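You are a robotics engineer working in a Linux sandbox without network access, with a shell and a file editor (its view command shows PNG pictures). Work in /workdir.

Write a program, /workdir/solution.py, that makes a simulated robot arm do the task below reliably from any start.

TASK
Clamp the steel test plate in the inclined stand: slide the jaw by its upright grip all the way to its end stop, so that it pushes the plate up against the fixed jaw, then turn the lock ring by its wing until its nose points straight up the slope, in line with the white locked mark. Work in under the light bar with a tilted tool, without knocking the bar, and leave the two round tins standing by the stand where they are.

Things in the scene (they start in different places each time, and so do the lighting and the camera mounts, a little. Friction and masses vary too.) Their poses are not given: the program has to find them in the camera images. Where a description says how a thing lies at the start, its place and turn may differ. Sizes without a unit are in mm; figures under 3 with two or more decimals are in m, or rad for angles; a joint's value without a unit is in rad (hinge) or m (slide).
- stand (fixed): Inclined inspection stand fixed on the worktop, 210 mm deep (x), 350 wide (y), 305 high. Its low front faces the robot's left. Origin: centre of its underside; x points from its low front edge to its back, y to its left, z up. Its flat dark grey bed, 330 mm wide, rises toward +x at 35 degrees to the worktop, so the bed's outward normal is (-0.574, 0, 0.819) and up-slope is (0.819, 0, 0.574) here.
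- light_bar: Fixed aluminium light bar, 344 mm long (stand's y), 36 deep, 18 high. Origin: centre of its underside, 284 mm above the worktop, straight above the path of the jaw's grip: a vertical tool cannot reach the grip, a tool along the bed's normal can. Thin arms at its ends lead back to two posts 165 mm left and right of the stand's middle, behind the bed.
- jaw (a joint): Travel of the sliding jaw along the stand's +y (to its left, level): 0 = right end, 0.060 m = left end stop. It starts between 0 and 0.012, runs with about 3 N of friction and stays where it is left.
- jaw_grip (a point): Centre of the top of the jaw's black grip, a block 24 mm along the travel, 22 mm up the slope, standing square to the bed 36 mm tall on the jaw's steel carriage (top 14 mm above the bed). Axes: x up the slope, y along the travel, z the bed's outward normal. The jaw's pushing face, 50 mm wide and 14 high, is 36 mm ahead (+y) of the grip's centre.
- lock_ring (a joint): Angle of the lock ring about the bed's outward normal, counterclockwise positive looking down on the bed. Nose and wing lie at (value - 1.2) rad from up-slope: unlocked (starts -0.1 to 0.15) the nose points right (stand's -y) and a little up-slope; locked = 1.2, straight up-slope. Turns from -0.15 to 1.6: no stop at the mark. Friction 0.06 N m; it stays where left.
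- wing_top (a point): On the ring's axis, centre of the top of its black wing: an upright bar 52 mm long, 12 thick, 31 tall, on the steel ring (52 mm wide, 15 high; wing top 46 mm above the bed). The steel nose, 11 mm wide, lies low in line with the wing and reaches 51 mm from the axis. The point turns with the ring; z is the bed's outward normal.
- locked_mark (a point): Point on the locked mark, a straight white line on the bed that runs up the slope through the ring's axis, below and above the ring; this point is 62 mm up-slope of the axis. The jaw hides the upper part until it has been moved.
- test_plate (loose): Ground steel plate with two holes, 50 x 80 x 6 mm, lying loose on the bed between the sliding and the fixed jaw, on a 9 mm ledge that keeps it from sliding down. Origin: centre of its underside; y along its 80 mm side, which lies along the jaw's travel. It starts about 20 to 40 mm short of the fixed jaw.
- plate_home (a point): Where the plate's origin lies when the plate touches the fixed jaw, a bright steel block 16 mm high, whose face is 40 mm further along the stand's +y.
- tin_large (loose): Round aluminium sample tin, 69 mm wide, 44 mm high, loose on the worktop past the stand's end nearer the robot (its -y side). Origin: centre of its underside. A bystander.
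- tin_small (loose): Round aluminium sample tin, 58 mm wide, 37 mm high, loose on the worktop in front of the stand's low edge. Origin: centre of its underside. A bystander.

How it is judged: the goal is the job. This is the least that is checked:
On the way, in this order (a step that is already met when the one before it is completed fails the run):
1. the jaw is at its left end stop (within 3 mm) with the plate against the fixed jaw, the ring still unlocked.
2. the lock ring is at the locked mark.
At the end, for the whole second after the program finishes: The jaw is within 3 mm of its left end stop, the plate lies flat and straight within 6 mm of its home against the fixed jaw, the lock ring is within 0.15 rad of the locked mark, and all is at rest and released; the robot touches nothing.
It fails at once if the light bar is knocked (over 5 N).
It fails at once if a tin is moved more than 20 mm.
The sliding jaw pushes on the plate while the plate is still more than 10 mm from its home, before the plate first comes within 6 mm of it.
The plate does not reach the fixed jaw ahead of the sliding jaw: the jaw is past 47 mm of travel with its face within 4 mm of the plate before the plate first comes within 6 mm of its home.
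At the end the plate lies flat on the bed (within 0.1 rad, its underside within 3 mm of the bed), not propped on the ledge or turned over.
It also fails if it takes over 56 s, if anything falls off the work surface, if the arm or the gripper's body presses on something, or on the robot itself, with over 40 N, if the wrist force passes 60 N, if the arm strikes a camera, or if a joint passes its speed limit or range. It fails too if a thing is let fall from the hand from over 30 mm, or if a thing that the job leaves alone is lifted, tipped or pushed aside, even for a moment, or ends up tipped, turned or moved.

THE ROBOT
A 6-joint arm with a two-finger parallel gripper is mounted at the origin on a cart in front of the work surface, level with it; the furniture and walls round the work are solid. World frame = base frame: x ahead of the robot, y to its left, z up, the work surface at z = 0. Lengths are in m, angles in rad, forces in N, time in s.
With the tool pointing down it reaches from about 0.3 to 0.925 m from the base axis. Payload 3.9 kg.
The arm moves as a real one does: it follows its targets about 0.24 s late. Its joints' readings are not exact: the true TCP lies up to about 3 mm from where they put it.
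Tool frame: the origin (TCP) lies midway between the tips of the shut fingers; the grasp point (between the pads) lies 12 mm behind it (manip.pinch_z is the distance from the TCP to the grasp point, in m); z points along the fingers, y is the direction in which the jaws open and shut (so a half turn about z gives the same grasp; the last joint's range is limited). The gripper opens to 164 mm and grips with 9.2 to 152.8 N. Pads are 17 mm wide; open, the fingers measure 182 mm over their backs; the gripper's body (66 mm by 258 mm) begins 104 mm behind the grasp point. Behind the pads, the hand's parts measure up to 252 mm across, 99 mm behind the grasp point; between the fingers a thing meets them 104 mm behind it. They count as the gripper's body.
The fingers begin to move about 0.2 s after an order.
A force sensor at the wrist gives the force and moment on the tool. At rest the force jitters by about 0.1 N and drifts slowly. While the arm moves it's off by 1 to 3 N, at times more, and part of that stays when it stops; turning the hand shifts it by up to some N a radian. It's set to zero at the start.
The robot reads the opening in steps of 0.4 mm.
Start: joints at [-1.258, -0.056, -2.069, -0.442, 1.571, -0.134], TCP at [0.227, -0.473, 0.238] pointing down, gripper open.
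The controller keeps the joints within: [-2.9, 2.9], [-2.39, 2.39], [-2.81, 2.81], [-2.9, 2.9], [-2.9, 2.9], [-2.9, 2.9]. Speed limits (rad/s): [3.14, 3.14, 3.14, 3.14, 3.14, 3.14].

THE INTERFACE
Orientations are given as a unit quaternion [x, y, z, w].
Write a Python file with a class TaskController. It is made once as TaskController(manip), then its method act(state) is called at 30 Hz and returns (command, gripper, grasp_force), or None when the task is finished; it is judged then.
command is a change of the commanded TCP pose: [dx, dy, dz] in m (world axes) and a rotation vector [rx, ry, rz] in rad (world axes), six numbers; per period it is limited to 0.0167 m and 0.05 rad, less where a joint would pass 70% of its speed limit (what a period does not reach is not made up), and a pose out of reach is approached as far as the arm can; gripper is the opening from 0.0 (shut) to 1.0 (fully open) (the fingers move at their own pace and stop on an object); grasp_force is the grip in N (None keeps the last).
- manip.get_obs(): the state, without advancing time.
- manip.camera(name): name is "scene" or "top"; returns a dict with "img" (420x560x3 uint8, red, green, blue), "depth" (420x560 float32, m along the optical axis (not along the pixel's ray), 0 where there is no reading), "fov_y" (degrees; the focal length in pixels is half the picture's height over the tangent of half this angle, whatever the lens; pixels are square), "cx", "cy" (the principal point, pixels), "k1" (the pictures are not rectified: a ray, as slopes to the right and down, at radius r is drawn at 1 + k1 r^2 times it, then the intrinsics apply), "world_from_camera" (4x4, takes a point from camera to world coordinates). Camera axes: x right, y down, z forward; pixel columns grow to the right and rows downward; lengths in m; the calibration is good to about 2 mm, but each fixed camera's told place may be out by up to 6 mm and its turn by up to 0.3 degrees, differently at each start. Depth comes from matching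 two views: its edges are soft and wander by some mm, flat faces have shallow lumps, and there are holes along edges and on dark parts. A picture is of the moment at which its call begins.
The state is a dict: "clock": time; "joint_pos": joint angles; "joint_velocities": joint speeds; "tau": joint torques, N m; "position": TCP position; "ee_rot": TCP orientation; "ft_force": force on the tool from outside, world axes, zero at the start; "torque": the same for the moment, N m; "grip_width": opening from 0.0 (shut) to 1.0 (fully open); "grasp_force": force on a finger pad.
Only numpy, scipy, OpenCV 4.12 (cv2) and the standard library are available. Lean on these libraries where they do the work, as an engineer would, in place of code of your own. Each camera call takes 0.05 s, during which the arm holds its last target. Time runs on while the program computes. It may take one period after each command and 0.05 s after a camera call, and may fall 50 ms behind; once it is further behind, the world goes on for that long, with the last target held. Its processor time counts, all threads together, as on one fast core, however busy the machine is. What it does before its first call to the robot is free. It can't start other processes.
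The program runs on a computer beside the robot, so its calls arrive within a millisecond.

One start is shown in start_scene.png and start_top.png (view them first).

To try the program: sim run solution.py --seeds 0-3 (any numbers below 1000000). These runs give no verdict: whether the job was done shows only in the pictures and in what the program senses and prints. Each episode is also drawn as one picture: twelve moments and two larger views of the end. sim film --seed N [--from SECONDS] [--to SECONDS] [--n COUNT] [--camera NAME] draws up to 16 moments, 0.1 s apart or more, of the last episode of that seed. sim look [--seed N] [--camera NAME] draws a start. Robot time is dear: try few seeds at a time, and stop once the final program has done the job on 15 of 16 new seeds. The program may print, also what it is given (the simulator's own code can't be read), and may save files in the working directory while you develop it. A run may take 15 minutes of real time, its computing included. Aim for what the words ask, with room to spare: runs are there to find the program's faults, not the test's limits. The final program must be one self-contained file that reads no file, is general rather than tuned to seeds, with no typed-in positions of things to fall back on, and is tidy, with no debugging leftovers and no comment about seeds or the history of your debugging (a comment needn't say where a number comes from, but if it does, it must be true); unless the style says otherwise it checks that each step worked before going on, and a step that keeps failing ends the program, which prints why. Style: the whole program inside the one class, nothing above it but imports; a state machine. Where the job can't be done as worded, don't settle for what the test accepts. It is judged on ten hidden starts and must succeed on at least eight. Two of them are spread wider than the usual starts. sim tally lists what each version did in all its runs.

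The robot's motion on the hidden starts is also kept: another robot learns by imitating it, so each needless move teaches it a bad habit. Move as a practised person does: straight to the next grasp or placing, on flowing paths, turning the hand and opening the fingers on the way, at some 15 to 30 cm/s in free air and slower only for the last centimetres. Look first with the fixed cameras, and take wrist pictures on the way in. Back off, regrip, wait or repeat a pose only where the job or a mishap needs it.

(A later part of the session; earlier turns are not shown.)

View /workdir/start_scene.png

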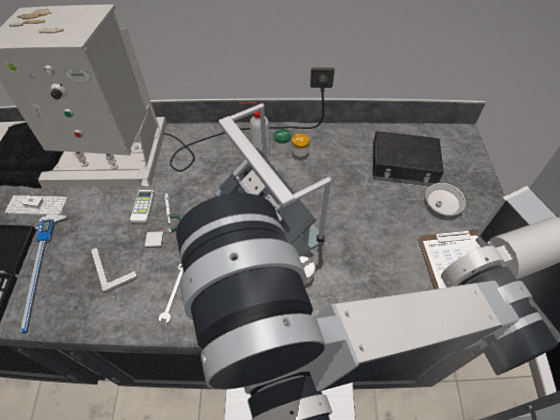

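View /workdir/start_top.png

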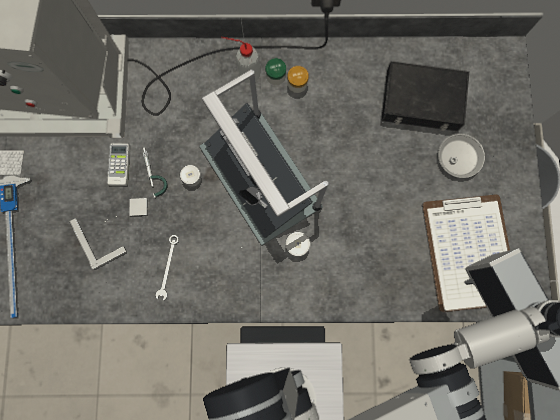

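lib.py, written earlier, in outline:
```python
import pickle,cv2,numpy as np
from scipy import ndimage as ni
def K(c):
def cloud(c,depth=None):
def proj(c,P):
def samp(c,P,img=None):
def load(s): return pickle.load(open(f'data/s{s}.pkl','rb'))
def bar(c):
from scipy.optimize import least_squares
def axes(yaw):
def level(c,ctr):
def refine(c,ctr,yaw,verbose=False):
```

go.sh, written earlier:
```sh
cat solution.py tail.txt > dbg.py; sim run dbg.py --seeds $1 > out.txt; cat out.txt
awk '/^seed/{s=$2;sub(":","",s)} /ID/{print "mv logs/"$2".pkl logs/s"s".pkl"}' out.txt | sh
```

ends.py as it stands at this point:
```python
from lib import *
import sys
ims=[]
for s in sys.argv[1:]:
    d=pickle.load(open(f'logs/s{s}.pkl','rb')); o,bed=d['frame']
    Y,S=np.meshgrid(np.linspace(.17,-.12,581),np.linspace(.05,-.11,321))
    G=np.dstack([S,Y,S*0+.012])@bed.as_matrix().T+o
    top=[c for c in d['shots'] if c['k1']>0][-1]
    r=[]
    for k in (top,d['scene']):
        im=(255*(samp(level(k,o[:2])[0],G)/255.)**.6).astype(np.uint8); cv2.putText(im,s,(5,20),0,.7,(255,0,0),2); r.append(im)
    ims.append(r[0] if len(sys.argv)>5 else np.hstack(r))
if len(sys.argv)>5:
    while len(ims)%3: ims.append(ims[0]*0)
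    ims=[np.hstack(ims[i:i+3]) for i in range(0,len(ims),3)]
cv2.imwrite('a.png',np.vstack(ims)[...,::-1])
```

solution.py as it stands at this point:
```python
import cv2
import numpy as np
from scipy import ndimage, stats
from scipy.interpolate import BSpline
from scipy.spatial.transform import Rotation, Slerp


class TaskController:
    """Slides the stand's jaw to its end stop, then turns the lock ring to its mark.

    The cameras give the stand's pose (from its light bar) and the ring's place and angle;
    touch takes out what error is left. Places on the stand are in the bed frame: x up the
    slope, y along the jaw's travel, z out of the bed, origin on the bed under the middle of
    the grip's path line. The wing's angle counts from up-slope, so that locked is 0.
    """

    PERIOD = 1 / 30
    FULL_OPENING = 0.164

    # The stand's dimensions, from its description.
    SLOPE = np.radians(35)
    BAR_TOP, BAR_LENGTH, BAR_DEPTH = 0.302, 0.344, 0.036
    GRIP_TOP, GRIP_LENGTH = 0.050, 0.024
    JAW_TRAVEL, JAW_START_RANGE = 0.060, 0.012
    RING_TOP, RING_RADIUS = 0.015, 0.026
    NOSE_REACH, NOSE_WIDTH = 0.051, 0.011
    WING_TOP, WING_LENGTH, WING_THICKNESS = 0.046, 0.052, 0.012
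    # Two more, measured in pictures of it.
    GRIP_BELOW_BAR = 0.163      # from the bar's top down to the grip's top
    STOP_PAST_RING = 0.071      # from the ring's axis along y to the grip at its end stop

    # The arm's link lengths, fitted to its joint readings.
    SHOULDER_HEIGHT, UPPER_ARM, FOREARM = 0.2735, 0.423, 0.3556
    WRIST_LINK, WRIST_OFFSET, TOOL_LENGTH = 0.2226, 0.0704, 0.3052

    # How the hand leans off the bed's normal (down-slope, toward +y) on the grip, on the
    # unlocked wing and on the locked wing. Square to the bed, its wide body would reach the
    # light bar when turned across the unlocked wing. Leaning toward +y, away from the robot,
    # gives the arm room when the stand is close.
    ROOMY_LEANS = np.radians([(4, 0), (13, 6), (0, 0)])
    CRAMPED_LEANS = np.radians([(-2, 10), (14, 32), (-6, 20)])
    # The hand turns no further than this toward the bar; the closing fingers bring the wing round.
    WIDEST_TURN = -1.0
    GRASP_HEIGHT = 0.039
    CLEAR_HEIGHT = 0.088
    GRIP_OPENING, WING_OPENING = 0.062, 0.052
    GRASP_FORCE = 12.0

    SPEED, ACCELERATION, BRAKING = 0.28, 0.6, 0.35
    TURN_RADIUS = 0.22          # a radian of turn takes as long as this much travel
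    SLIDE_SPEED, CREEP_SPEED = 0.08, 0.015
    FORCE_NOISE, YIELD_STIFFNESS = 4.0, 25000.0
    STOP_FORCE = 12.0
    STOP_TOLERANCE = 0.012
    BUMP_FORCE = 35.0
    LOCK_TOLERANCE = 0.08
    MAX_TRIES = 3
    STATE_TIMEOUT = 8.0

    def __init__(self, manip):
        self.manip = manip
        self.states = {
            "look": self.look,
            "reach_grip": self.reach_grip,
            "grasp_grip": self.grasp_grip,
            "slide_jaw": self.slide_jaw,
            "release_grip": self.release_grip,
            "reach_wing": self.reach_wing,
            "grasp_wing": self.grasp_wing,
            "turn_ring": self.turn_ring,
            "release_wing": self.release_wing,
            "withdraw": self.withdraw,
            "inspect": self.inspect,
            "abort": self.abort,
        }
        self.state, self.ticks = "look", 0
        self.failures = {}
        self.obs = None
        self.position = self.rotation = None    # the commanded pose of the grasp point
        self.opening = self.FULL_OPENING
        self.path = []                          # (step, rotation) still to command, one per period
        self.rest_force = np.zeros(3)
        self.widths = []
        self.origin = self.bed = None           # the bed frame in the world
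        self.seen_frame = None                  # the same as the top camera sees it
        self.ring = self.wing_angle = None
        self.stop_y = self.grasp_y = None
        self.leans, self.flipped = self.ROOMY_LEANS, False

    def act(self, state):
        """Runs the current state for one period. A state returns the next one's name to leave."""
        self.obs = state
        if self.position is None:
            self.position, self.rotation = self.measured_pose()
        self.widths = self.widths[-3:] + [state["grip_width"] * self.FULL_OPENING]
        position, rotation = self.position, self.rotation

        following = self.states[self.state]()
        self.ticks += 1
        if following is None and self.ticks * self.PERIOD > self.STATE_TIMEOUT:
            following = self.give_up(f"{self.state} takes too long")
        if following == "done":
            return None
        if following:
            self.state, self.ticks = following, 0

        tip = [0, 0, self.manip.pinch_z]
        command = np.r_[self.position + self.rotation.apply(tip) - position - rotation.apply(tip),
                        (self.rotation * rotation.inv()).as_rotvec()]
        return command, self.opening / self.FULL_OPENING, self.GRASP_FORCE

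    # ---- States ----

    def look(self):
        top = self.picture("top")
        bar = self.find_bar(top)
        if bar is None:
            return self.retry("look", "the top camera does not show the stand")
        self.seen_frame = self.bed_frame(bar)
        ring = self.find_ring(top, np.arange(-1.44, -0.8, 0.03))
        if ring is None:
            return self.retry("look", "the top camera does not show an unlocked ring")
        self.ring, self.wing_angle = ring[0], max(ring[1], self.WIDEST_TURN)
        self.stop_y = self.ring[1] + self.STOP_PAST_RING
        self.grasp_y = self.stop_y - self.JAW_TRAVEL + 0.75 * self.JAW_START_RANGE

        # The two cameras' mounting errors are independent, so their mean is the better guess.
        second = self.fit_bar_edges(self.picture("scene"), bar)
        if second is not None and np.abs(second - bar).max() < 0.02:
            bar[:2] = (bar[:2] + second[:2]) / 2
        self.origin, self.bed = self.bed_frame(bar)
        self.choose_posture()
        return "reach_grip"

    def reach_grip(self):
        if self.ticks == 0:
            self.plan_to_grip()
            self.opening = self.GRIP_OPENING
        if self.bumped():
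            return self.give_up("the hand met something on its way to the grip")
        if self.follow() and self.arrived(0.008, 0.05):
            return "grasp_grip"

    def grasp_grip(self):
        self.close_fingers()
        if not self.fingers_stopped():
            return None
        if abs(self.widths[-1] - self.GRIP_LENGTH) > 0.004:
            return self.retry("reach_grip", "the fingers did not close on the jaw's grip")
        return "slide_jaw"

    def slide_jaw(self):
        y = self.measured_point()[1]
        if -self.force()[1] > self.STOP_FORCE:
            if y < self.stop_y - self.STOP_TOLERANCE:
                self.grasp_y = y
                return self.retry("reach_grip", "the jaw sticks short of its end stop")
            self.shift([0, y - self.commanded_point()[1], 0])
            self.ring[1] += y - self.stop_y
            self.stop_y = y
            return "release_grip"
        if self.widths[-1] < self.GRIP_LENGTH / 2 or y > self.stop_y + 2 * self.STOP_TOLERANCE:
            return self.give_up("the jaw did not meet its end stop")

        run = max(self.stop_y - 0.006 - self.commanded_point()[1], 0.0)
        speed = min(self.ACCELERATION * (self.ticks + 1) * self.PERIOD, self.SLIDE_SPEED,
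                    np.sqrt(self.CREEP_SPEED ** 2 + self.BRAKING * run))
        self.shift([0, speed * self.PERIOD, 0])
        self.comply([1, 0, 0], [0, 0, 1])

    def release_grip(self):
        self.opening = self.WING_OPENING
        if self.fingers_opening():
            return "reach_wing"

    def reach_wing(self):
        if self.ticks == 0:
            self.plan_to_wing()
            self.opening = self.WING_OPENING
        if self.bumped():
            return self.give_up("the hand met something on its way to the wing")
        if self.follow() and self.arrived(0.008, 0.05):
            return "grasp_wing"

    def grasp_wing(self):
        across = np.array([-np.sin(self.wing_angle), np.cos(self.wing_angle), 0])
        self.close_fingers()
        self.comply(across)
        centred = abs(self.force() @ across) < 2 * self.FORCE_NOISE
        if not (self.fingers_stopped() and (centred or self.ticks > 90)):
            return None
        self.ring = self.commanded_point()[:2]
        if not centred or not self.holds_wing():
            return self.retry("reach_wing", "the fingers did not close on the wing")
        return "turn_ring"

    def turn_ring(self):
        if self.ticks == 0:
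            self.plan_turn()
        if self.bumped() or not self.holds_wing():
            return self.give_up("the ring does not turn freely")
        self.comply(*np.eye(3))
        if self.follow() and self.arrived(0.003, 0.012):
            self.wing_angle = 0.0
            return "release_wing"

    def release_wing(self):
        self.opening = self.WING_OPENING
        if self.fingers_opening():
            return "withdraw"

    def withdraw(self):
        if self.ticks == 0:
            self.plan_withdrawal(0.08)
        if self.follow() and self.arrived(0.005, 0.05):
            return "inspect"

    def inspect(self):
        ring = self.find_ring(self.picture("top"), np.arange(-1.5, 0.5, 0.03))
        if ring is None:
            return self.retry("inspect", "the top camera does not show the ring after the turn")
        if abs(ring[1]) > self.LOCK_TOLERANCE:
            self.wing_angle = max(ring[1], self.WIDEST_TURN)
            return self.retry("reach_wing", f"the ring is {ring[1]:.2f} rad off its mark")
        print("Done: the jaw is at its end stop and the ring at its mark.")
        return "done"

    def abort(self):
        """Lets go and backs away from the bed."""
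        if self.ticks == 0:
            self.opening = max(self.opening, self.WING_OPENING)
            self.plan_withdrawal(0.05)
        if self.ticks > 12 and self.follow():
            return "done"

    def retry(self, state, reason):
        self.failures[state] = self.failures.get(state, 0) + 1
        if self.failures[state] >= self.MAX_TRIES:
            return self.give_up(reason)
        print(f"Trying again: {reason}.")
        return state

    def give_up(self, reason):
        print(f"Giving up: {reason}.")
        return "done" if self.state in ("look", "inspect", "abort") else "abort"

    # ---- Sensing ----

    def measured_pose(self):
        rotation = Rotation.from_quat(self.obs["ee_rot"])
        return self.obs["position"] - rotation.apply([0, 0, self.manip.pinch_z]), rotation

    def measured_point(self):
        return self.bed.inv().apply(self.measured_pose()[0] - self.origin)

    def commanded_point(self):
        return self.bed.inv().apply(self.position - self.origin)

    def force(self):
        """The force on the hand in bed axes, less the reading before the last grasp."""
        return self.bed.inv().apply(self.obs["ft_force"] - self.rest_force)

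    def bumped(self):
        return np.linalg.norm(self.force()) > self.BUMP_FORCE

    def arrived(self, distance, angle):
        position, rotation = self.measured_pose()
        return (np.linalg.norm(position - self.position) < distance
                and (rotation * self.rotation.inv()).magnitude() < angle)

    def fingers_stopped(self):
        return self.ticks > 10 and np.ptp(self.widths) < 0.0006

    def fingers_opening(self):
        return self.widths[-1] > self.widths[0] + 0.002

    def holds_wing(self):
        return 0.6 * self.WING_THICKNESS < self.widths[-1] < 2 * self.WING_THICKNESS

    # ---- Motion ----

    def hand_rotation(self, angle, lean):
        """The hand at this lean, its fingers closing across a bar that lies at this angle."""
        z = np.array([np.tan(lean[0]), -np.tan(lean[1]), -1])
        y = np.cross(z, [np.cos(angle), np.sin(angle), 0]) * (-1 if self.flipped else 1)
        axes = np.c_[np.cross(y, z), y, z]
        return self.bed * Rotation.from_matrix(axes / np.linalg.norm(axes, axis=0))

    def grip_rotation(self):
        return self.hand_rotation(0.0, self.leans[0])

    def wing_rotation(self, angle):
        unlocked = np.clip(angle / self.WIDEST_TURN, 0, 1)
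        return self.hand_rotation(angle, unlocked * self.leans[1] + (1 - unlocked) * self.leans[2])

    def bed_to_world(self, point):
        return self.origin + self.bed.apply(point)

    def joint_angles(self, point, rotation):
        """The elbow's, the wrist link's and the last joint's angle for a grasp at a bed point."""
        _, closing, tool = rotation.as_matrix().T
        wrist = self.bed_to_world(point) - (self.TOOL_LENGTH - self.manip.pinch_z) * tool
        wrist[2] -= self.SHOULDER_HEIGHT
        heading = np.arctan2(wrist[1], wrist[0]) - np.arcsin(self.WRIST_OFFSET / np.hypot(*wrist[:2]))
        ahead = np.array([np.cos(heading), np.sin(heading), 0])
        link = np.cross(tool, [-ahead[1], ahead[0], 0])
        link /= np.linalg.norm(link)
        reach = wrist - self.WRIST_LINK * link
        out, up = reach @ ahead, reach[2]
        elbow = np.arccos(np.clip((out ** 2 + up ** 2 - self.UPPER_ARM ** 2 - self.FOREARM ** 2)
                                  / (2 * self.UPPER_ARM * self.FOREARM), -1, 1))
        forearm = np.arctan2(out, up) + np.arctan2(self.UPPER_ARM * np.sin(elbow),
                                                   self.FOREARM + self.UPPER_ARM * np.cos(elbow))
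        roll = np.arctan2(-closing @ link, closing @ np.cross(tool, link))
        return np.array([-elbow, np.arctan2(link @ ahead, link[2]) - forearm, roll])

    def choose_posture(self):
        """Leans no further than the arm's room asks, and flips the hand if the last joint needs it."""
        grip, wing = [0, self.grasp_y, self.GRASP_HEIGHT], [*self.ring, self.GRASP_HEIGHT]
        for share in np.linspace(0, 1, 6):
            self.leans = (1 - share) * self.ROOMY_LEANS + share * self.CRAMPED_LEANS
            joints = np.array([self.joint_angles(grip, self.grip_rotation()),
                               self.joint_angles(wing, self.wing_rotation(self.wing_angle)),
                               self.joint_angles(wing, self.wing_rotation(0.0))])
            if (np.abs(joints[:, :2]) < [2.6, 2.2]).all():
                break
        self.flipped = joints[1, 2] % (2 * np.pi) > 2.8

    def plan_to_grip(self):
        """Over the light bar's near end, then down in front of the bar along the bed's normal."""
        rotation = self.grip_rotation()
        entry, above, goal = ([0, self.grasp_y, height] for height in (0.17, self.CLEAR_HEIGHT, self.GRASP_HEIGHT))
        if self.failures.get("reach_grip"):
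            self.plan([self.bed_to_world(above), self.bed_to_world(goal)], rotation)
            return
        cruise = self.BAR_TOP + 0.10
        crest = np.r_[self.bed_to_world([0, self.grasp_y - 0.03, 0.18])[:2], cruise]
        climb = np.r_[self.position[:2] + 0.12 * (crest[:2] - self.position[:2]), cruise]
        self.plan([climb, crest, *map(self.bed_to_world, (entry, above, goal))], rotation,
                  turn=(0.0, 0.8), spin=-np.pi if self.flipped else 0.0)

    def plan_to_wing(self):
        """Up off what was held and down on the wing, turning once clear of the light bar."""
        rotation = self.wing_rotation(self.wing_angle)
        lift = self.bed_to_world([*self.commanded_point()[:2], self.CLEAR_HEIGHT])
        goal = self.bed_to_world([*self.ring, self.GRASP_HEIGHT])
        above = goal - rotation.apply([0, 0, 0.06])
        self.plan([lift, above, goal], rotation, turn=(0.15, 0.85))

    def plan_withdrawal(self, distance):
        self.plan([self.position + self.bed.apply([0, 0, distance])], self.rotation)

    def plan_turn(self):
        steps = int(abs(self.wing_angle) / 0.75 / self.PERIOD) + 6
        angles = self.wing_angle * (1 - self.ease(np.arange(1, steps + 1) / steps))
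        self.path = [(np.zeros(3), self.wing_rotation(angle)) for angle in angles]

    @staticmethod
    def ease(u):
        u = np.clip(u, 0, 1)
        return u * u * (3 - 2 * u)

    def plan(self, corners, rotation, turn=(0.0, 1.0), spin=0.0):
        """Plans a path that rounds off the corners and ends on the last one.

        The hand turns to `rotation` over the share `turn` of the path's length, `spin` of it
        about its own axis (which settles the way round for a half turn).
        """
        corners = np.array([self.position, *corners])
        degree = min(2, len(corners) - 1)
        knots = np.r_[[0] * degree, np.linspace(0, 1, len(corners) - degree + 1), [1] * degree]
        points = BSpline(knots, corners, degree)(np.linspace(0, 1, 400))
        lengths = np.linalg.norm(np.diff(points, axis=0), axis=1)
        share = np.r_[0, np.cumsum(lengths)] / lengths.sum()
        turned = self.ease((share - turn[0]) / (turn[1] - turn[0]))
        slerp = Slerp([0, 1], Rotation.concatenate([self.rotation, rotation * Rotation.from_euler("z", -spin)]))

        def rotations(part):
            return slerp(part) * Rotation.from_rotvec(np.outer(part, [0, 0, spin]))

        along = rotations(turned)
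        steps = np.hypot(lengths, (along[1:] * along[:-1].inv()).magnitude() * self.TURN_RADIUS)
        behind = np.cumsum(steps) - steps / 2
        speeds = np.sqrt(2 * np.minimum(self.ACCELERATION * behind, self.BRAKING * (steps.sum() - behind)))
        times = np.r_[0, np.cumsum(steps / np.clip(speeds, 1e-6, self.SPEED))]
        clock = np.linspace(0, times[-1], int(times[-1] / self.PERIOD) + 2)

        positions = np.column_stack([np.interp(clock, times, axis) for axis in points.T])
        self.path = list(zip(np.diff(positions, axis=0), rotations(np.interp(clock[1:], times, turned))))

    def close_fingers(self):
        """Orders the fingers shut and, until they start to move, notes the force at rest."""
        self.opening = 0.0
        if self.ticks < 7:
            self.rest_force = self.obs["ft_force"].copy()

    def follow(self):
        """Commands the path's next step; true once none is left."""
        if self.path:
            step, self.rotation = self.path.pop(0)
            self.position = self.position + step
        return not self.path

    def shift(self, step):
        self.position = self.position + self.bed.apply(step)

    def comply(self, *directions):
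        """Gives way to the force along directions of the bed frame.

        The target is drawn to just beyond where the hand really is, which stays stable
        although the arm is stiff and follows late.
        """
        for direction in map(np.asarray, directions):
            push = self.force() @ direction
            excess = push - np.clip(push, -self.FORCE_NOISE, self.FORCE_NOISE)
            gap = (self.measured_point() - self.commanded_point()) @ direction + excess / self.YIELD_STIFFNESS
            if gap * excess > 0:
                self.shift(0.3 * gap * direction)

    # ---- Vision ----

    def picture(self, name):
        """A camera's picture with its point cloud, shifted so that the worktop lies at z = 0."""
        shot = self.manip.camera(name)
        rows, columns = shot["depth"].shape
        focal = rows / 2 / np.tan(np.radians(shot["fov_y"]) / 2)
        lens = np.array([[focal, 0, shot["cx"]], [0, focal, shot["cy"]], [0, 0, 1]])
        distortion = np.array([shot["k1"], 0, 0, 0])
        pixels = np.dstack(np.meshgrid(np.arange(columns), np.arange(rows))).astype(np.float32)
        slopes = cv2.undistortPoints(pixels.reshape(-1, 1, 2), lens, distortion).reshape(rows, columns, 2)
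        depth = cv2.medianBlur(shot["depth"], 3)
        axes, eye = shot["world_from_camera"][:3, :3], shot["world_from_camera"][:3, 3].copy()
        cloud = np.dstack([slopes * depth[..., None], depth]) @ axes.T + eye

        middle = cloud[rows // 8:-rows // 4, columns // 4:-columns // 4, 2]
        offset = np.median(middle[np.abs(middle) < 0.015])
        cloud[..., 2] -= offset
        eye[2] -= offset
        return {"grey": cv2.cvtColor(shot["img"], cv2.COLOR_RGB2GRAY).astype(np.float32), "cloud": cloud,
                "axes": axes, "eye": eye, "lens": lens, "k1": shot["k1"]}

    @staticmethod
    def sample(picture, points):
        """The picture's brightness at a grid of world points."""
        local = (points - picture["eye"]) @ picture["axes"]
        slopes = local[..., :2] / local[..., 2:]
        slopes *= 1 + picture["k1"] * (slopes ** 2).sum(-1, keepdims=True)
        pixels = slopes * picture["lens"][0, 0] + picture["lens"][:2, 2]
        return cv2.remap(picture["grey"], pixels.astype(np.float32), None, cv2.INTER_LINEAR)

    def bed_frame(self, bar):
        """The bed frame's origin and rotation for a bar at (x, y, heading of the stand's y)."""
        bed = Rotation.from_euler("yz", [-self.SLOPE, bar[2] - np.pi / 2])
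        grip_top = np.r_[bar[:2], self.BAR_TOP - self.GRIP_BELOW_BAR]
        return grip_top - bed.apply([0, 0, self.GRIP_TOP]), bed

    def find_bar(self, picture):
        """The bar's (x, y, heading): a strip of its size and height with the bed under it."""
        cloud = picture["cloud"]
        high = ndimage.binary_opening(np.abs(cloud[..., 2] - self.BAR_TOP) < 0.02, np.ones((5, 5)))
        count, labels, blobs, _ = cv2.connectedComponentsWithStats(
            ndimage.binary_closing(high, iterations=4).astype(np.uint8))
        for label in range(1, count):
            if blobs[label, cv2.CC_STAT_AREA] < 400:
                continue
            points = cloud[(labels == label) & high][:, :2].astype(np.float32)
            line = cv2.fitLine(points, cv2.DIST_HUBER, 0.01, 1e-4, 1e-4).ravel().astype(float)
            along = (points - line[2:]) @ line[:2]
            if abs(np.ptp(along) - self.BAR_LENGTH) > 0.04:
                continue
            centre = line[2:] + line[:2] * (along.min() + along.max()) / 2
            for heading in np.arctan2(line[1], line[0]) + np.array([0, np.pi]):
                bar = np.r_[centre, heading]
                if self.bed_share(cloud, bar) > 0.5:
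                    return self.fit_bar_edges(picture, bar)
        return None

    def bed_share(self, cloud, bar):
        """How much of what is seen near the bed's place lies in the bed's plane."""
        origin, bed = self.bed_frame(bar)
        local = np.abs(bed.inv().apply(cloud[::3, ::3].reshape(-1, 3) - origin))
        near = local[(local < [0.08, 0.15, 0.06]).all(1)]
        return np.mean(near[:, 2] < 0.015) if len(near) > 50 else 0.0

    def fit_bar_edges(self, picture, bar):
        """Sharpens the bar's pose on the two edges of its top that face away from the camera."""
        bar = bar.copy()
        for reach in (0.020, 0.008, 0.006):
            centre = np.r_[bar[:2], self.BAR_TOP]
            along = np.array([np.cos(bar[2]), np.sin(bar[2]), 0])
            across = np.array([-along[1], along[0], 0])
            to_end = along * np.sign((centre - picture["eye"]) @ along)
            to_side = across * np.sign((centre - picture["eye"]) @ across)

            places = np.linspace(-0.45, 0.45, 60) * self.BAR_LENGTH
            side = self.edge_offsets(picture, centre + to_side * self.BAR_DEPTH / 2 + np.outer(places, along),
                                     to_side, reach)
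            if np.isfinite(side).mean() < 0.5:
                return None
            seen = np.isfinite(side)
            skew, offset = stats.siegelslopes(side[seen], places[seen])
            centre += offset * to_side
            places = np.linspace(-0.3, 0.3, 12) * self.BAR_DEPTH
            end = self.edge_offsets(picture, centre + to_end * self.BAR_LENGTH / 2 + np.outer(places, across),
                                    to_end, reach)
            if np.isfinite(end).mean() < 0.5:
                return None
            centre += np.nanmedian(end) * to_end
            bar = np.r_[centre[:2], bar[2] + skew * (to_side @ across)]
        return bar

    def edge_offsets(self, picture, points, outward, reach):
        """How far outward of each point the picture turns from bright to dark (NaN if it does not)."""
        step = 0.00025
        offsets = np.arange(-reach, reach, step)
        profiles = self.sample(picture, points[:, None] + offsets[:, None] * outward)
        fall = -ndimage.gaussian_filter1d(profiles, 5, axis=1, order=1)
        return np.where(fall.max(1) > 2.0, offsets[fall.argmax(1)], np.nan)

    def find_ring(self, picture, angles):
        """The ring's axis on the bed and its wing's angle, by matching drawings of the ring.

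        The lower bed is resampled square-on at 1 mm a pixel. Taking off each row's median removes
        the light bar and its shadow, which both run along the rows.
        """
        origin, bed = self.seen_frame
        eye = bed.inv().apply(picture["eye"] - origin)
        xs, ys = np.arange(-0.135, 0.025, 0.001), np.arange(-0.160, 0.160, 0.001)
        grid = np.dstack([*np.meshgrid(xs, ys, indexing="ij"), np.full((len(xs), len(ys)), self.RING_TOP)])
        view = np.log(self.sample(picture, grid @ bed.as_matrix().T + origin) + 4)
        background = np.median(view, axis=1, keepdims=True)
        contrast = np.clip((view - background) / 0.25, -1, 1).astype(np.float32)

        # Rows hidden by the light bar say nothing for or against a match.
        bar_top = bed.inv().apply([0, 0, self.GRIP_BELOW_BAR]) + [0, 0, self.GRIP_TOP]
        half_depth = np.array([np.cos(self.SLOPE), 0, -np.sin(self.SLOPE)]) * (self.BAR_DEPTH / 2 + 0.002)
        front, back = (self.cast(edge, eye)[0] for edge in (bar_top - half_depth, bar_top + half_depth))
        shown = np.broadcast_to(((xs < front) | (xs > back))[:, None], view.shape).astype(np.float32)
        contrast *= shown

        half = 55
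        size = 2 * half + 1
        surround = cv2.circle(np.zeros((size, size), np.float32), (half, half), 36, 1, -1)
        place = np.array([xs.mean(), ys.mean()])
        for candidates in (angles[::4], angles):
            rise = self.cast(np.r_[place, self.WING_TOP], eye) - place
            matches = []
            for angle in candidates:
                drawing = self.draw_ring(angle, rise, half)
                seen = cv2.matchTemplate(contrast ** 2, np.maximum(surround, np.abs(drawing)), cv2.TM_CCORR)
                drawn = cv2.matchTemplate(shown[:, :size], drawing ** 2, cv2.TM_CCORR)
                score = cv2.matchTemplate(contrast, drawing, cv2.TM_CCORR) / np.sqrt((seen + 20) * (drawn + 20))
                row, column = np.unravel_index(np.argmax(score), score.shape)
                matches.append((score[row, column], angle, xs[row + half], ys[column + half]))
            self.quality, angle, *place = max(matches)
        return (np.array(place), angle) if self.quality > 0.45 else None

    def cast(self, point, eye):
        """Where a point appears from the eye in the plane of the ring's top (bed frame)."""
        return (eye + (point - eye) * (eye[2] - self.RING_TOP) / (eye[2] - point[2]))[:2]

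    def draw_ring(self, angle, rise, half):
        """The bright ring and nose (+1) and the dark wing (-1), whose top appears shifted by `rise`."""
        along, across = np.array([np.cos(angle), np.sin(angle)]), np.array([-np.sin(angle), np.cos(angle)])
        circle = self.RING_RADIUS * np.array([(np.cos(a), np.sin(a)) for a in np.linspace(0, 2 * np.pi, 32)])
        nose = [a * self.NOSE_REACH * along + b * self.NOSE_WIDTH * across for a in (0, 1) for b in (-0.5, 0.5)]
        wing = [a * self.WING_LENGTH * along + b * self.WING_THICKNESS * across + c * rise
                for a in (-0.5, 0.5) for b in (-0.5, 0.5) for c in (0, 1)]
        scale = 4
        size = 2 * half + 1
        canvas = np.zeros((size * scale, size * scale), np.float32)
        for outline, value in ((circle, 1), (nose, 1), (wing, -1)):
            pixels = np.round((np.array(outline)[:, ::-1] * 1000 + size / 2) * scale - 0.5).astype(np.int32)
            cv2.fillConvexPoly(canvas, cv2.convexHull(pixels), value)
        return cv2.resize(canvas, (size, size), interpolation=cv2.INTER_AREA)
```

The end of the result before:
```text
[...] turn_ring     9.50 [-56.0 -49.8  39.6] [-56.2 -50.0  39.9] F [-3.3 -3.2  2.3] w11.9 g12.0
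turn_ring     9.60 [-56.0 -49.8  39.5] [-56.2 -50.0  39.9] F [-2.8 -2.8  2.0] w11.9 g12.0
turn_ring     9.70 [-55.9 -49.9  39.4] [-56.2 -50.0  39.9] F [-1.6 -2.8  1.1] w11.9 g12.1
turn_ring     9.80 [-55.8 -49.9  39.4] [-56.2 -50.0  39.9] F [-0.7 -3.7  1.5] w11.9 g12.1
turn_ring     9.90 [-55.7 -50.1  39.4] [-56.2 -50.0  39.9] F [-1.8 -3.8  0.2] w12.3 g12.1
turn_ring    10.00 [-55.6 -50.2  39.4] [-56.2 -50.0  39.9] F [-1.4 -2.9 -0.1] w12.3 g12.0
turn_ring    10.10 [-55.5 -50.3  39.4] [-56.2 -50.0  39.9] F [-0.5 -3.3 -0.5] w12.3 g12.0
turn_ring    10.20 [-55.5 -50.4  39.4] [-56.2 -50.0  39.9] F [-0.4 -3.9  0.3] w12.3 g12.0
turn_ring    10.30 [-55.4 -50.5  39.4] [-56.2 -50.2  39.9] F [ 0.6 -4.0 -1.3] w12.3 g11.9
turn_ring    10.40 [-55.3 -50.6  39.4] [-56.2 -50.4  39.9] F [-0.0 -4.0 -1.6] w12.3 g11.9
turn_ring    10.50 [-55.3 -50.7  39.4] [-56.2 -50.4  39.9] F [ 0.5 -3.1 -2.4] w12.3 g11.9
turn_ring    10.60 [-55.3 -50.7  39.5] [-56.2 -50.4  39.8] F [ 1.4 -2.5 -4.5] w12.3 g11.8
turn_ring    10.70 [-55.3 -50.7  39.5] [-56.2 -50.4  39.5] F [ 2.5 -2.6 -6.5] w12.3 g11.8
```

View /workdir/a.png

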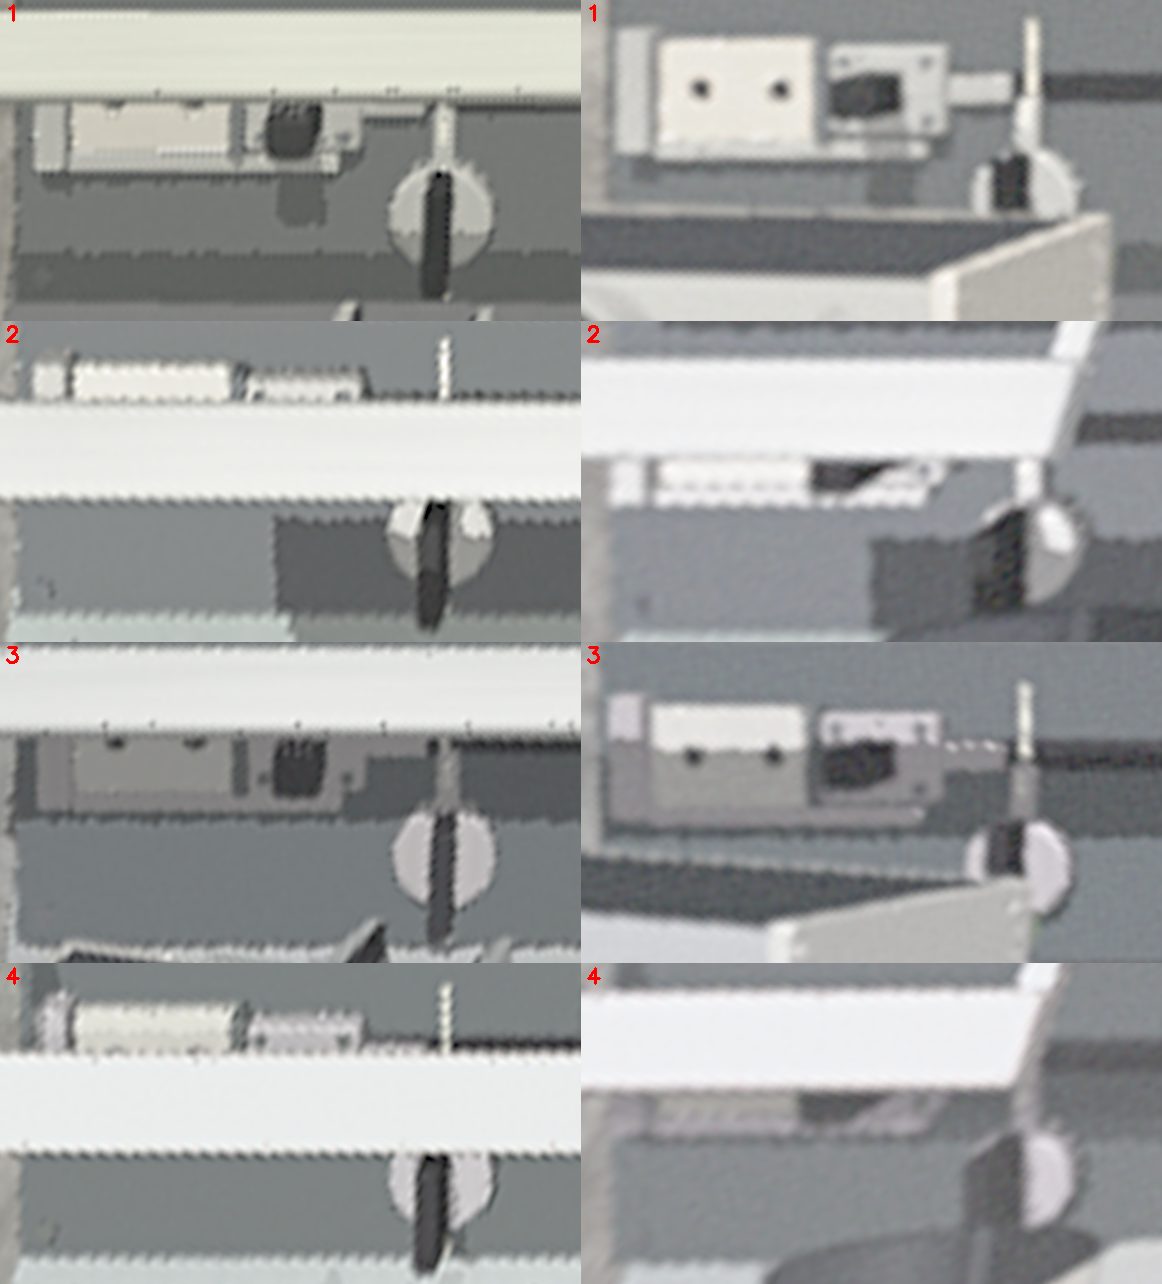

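```bash
cd /workdir; python - <<'E'
s=open('solution.py').read()
def rep(a,b,n=1):
    global s
    assert s.count(a)==n,a
    s=s.replace(a,b)
def between(a,b,new):
    global s
    i=s.index(a); j=s.index(b,i); s=s[:i]+new+s[j:]
between("    def inspect(","    def abort(",'''    def inspect(self):
        ring = self.find_ring(self.picture("top"), np.arange(-0.48, 0.49, 0.02), near=self.seen_ring)
        if ring is None:
            print("Done by touch alone: the top camera does not show the ring after the turn.")
        elif abs(ring[1]) > self.LOCK_TOLERANCE:
            self.wing_angle = ring[1]
            return self.retry("reach_wing", f"the ring is {ring[1]:.2f} rad off its mark")
        else:
            print(f"Done: the jaw is at its end stop and the ring {ring[1]:+.2f} rad from its mark.")
        return "done"

''')
rep("self.ring, self.wing_angle = ring[0], max","self.seen_ring = ring[0]\n        self.ring, self.wing_angle = ring[0].copy(), max")
rep("        self.seen_frame = None                  # the same as the top camera sees it\n        self.ring = self.wing_angle = None\n",
"        self.ring = self.wing_angle = None      # the ring's axis on the bed; where the hand takes the wing\n        self.seen_frame = self.seen_ring = None  # bed frame and ring's axis as the top camera sees them\n")
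rep("def find_ring(self, picture, angles):","def find_ring(self, picture, angles, near=None):")
rep("both run along the rows.\n","both run along the rows. `near` confines the search\n        to an axis found before.\n")
rep("        for candidates in (angles[::4], angles):","""        allowed = True if near is None else (np.abs(grid[half:-half, half:-half, :2] - near) < 0.0035).all(-1)
        for candidates in (angles[::4], angles):""")
rep("np.argmax(score)","np.argmax(np.where(allowed, score, -1))")
rep("LOCK_TOLERANCE = 0.08","LOCK_TOLERANCE = 0.11")
open('solution.py','w').write(s)
E
sed -i "s/if old=='inspect': print.*/if old=='inspect': print('quality',s.quality)/" tail.txt
cat > nose.py <<'E'
from lib import *
import sys
from solution import TaskController as TC
class M:
    pinch_z=.0115
    def __init__(s,c): s.c=c
    def camera(s,n): return s.c
for s in sys.argv[1:]:
    d=pickle.load(open(f'logs/s{s}.pkl','rb')); o,bed=d['frame']; tops=[c for c in d['shots'] if c['k1']>0]
    c=TC(M(tops[0])); c.seen_frame=d['frame']; r0=c.find_ring(c.picture('top'),np.arange(-1.44,-.8,.03)); q0=c.quality
    c.manip=M(tops[-1]); p=c.picture('top'); r=c.find_ring(p,np.arange(-.48,.49,.02),near=r0[0])
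    def cen(s0,s1,h,w):
        ys=np.linspace(-.051-w,-.051+w,81);Y,S=np.meshgrid(ys,np.linspace(s0,s1,15))
        g=c.sample(p,np.dstack([S,Y,S*0+h])@bed.as_matrix().T+o).mean(0); g=np.maximum(g-(g.max()+g.min())/2,0); return round(1e3*(g@ys)/max(g.sum(),1e-6),1)
    print(s,r0,round(q0,2),'->',r,round(c.quality,2),'| nose y',cen(-.024,-.014,.012,.011),'ring y',cen(-.059,-.055,.015,.035),'mark',cen(.02,.035,0,.01))
E
python nose.py 0 1 2 3 4
```

```text
0 (array([-0.059, -0.05 ]), np.float64(-1.1399999999999997)) 0.86 -> (array([-0.056, -0.051]), np.float64(-0.07999999999999963)) 0.91 | nose y -58.1 ring y -53.5 mark -50.9
1 (array([-0.059, -0.05 ]), np.float64(-1.0499999999999996)) 0.8 -> (array([-0.058, -0.05 ]), np.float64(-0.07999999999999963)) 0.86 | nose y -51.6 ring y -52.1 mark -55.0
2 (array([-0.057, -0.05 ]), np.float64(-0.9899999999999995)) 0.86 -> (array([-0.056, -0.05 ]), np.float64(-0.05999999999999961)) 0.87 | nose y -57.4 ring y -52.9 mark -50.1
3 (array([-0.058, -0.052]), np.float64(-1.1099999999999997)) 0.82 -> (array([-0.055, -0.052]), np.float64(-0.05999999999999961)) 0.88 | nose y -53.5 ring y -52.4 mark -45.9
4 (array([-0.059, -0.05 ]), np.float64(-1.1699999999999997)) 0.87 -> (array([-0.056, -0.05 ]), np.float64(-0.05999999999999961)) 0.93 | nose y -49.8 ring y -52.7 mark -50.1
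```

```bash
cd /workdir; python - <<'E'
s=open('solution.py').read()
def rep(a,b,n=1):
    global s
    assert s.count(a)==n,a
    s=s.replace(a,b)
rep("self.quality","quality",2)
rep("STOP_TOLERANCE = 0.012","STOP_TOLERANCE = 0.015")
rep("    LOCK_TOLERANCE","    OVERTURN = 0.025            # the wing trails the hand by about this angle\n    LOCK_TOLERANCE")
rep('''        steps = int(abs(self.wing_angle) / 0.75 / self.PERIOD) + 6
        angles = self.wing_angle * (1 - self.ease(np.arange(1, steps + 1) / steps))''','''        turn = -self.wing_angle - np.sign(self.wing_angle) * self.OVERTURN
        steps = int(abs(turn) / self.TURN_SPEED / self.PERIOD) + 6
        angles = self.wing_angle + turn * self.ease(np.arange(1, steps + 1) / steps)''')
rep("    FORCE_NOISE,","    TURN_SPEED = 0.8\n    FORCE_NOISE,")
rep("            self.wing_angle = 0.0\n","")
rep("origin on the bed under the middle of\n    the grip's path line.","origin on the grip's line of\n    travel, midway along the bed.")
open('solution.py','w').write(s)
E
sed -i "/quality/d" tail.txt
for s in 2 8-9 12 15; do sh go.sh $s | grep -v -e release -e withdraw -e drawn -e ID; done; python ends.py 2 8 9 12 15
```

View /workdir/a.png

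```text
seed 2: ran (14.57 s, 0.07 s of it while the program computed)
  peaks (forces smoothed over 0.04 s; joint_speed as a share of its limit): {'wrist_N': 31.5, 'joint_speed': 0.49}
  printed:
    look           0.0 p[ 392.4 -432.7  -89.4] F[0. 0. 0.] pk0 w163.9 [0.521 0.016 0.098] yaw 18 ring [-0.057 -0.05 ] -0.99 True [13.  6.]
    reach_grip     5.2 p[  0.2 -28.2  45.8] F[-0.3 -0.5 -0.9] pk4 w62.1
    grasp_grip     5.8 p[  0.2 -30.   39.1] F[ 0.2 -2.2  2.4] pk3 w23.9
    slide_jaw      7.1 p[ 0.1 18.7 38.7] F[ -1.  -18.7  19.2] pk27 w23.9
    reach_wing     9.3 p[-58.1 -50.7  45.6] F[ 0.5  0.6 -1.2] pk3 w52.1
    grasp_wing    10.0 p[-55.7 -51.6  39.4] F[2.3 4.  0.8] pk14 w13.1
    turn_ring     11.7 p[-55.1 -51.3  39.1] F[ 2.8  4.7 -2.4] pk14 w11.9
    Done: the jaw is at its end stop and the ring -0.04 rad from its mark.
    inspect       13.1 p[-55.1 -51.6 116.4] F[-0.2  0.3  0.8] pk1 w52.1
1 run
seed 8: ran (13.41 s, 0.11 s of it while the program computed)
  peaks (forces smoothed over 0.04 s; joint_speed as a share of its limit): {'wrist_N': 24.38, 'joint_speed': 0.55}
  printed:
    look           0.0 p[ 199.7 -494.5   45.4] F[0. 0. 0.] pk0 w163.9 [ 0.532 -0.06   0.098] yaw 38 ring [-0.058 -0.05 ] -1.0 False [14. 27.]
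    reach_grip     3.9 p[  1.6 -28.2  45.2] F[ 0.6  0.5 -0.7] pk4 w62.1
    grasp_grip     4.5 p[  0.4 -30.1  39.2] F[-0.1 -2.   4.7] pk5 w25.9
    slide_jaw      6.0 p[ 0.3 20.8 39.3] F[ -1.1 -14.4  10.1] pk18 w25.9
    reach_wing     8.2 p[-58.9 -46.7  44.6] F[-0.3 -0.5  0.1] pk3 w52.1
    grasp_wing     8.8 p[-57.9 -50.6  39. ] F[-1.2 -4.3  4.5] pk6 w13.1
    turn_ring     10.6 p[-54.1 -48.7  39.2] F[3.1 4.1 2.5] pk9 w15.1
    Done: the jaw is at its end stop and the ring -0.04 rad from its mark.
    inspect       11.9 p[-55.  -49.7 116.1] F[1.4 0.  0.3] pk1 w52.1
seed 9: ran (13.45 s, 0.15 s of it while the program computed)
  peaks (forces smoothed over 0.04 s; joint_speed as a share of its limit): {'wrist_N': 24.65, 'joint_speed': 0.43}
  printed:
    look           0.0 p[ 164.3 -562.4   70.3] F[0. 0. 0.] pk0 w163.9 [ 0.614 -0.055  0.098] yaw 38 ring [-0.058 -0.05 ] -1.0 False [13.  6.]
    reach_grip     4.0 p[  0.6 -29.   46.6] F[-0.7  0.4 -0.3] pk4 w62.1
    grasp_grip     4.7 p[  0.2 -30.   39.2] F[-1.5 -2.1  4.4] pk5 w23.9
    slide_jaw      6.0 p[ 0.2 18.9 39.2] F[ -7.5 -13.1  16.6] pk22 w23.9
    reach_wing     8.2 p[-58.9 -51.1  45.5] F[ 0.1 -0.2 -0.2] pk2 w52.1
    grasp_wing     8.8 p[-56.8 -51.5  39.5] F[ 4.5  4.8 -1.4] pk20 w13.1
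    turn_ring     10.6 p[-56.  -51.3  39.2] F[ 4.1  1.9 -6.4] pk11 w11.9
    Done: the jaw is at its end stop and the ring -0.04 rad from its mark.
    inspect       12.0 p[-55.8 -51.3 115.9] F[0.9 0.9 0.7] pk1 w52.1
2 run
seed 12: ran (13.29 s, 0.06 s of it while the program computed)
  peaks (forces smoothed over 0.04 s; joint_speed as a share of its limit): {'wrist_N': 28.36, 'joint_speed': 0.52}
  printed:
    look           0.0 p[ 318.3 -415.7  -37.6] F[0. 0. 0.] pk0 w163.9 [ 0.518 -0.064  0.098] yaw 20 ring [-0.058 -0.049] -0.96 False [13. 16.]
    reach_grip     3.9 p[  1.  -27.1  45.6] F[-1.1 -0.3 -0.6] pk3 w62.1
    grasp_grip     4.5 p[  0.3 -29.   39.2] F[-0.6 -2.1  3.7] pk4 w24.7
    slide_jaw      6.0 p[-0.1 21.5 39. ] F[ -2.3 -14.5  19.7] pk25 w24.7
    reach_wing     8.1 p[-58.9 -47.1  45.2] F[-0.3 -0.3 -0.4] pk3 w52.1
    grasp_wing     8.8 p[-56.8 -49.   39.4] F[2.4 2.3 1.4] pk13 w12.3
    turn_ring     10.5 p[-55.5 -48.4  39.2] F[ 2.5  5.4 -2.3] pk13 w13.1
    Done: the jaw is at its end stop and the ring -0.08 rad from its mark.
    inspect       11.8 p[-55.4 -48.9 116.4] F[ 0.3 -0.2  0.9] pk1 w52.1
1 run
seed 15: ran (14.93 s)
  peaks (forces smoothed over 0.04 s; joint_speed as a share of its limit): {'wrist_N': 29.56, 'joint_speed': 0.49}
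  printed:
    look           0.0 p[ 410.3 -477.4 -102. ] F[0. 0. 0.] pk0 w163.9 [0.568 0.043 0.098] yaw 17 ring [-0.058 -0.05 ] -1.0 True [13.  6.]
    reach_grip     5.3 p[  0.2 -28.4  46. ] F[ 0.8 -0.3 -0.6] pk3 w62.1
    grasp_grip     5.9 p[  0.3 -29.7  39.3] F[-0.5 -0.1  2.3] pk2 w23.9
    slide_jaw      7.6 p[ 0.2 25.4 39. ] F[  3.2 -23.9  16.4] pk29 w23.9
    reach_wing     9.8 p[-59.  -44.   45.8] F[ 0.1  0.6 -1. ] pk2 w52.1
    grasp_wing    10.4 p[-57.7 -45.5  39.2] F[-0.3 -0.4  1.2] pk1 w13.5
    turn_ring     12.2 p[-56.7 -44.7  38.8] F[ 3.9  4.7 -3.4] pk11 w11.9
    Done: the jaw is at its end stop and the ring -0.06 rad from its mark.
    inspect       13.5 p[-57.7 -44.9 115.4] F[-0.5 -0.7 -0.2] pk1 w52.1
1 run
```

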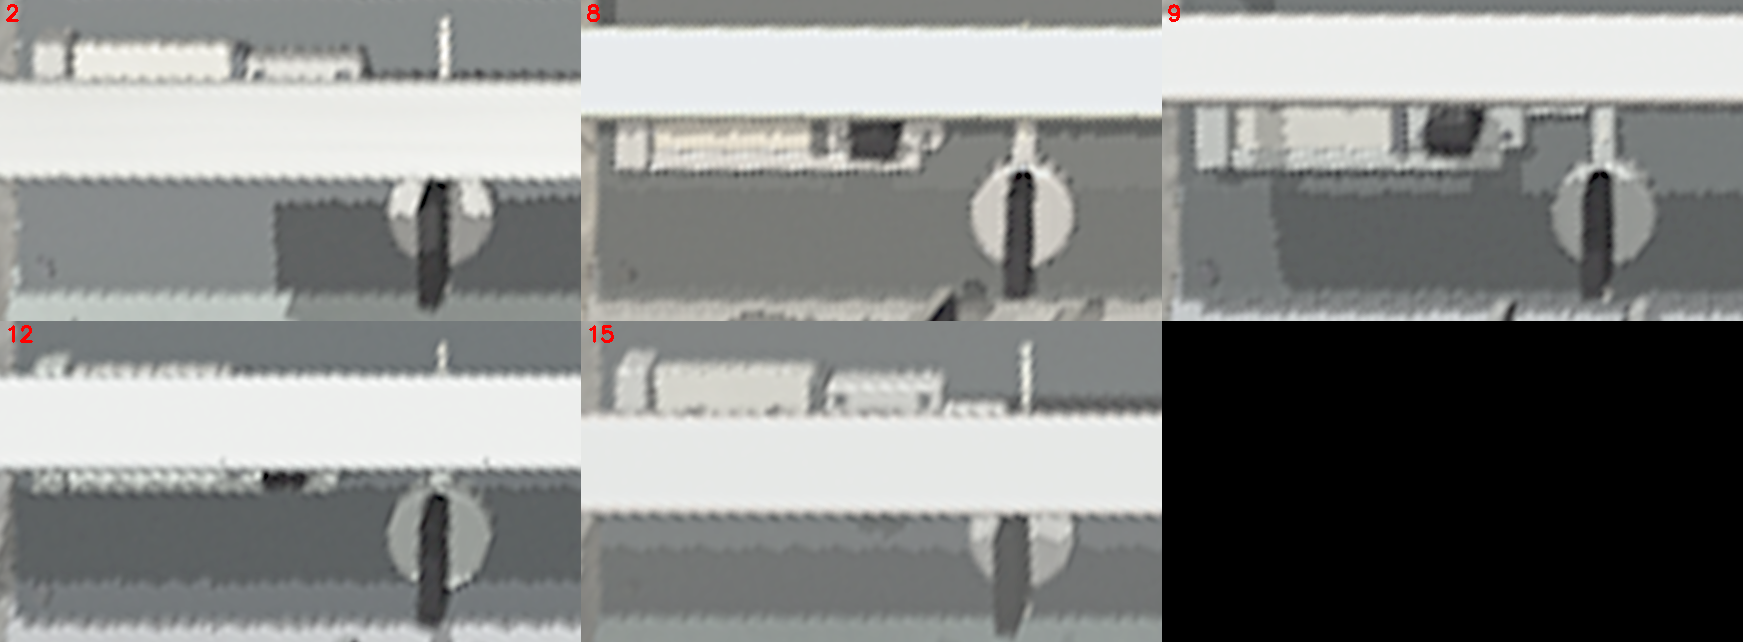

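```bash
cd /workdir; cat > ov.py <<'E'
from lib import *
import sys
from solution import TaskController as TC
class M:
    pinch_z=.0115
    def __init__(s,c): s.c=c
    def camera(s,n): return s.c
rows=[[],[]]
for s in '8 9 12 15'.split():
    d=pickle.load(open(f'logs/s{s}.pkl','rb')); o,bed=d['frame']; tops=[c for c in d['shots'] if c['k1']>0]
    for k,(t,a) in enumerate(((tops[0],-1.15),(tops[-1],0))):
        c=TC(M(t)); p=c.picture('top'); eye=bed.inv().apply(p['eye']-o); pl=np.array([-.056,-.051])
        u=np.arange(-220,221)*.00025; X,Y=np.meshgrid(u+pl[0],u+pl[1],indexing='ij')
        g=c.sample(p,np.dstack([X,Y,X*0+.015])@bed.as_matrix().T+o); im=cv2.cvtColor((255*(g/255)**.6).astype(np.uint8),cv2.COLOR_GRAY2BGR)
        T=cv2.resize(c.draw_ring(a,c.cast(np.r_[pl,.046],eye)-pl,55),(444,444))[1:442,1:442]
        for m,col in((T>.5,(0,200,0)),(T<-.5,(0,0,255))): im[m^ni.binary_erosion(m)]=col
        rows[k].append(im[::-1,::-1])
cv2.imwrite('a.png',np.vstack([np.hstack(r) for r in rows]))
E
python ov.py
```

View /workdir/a.png

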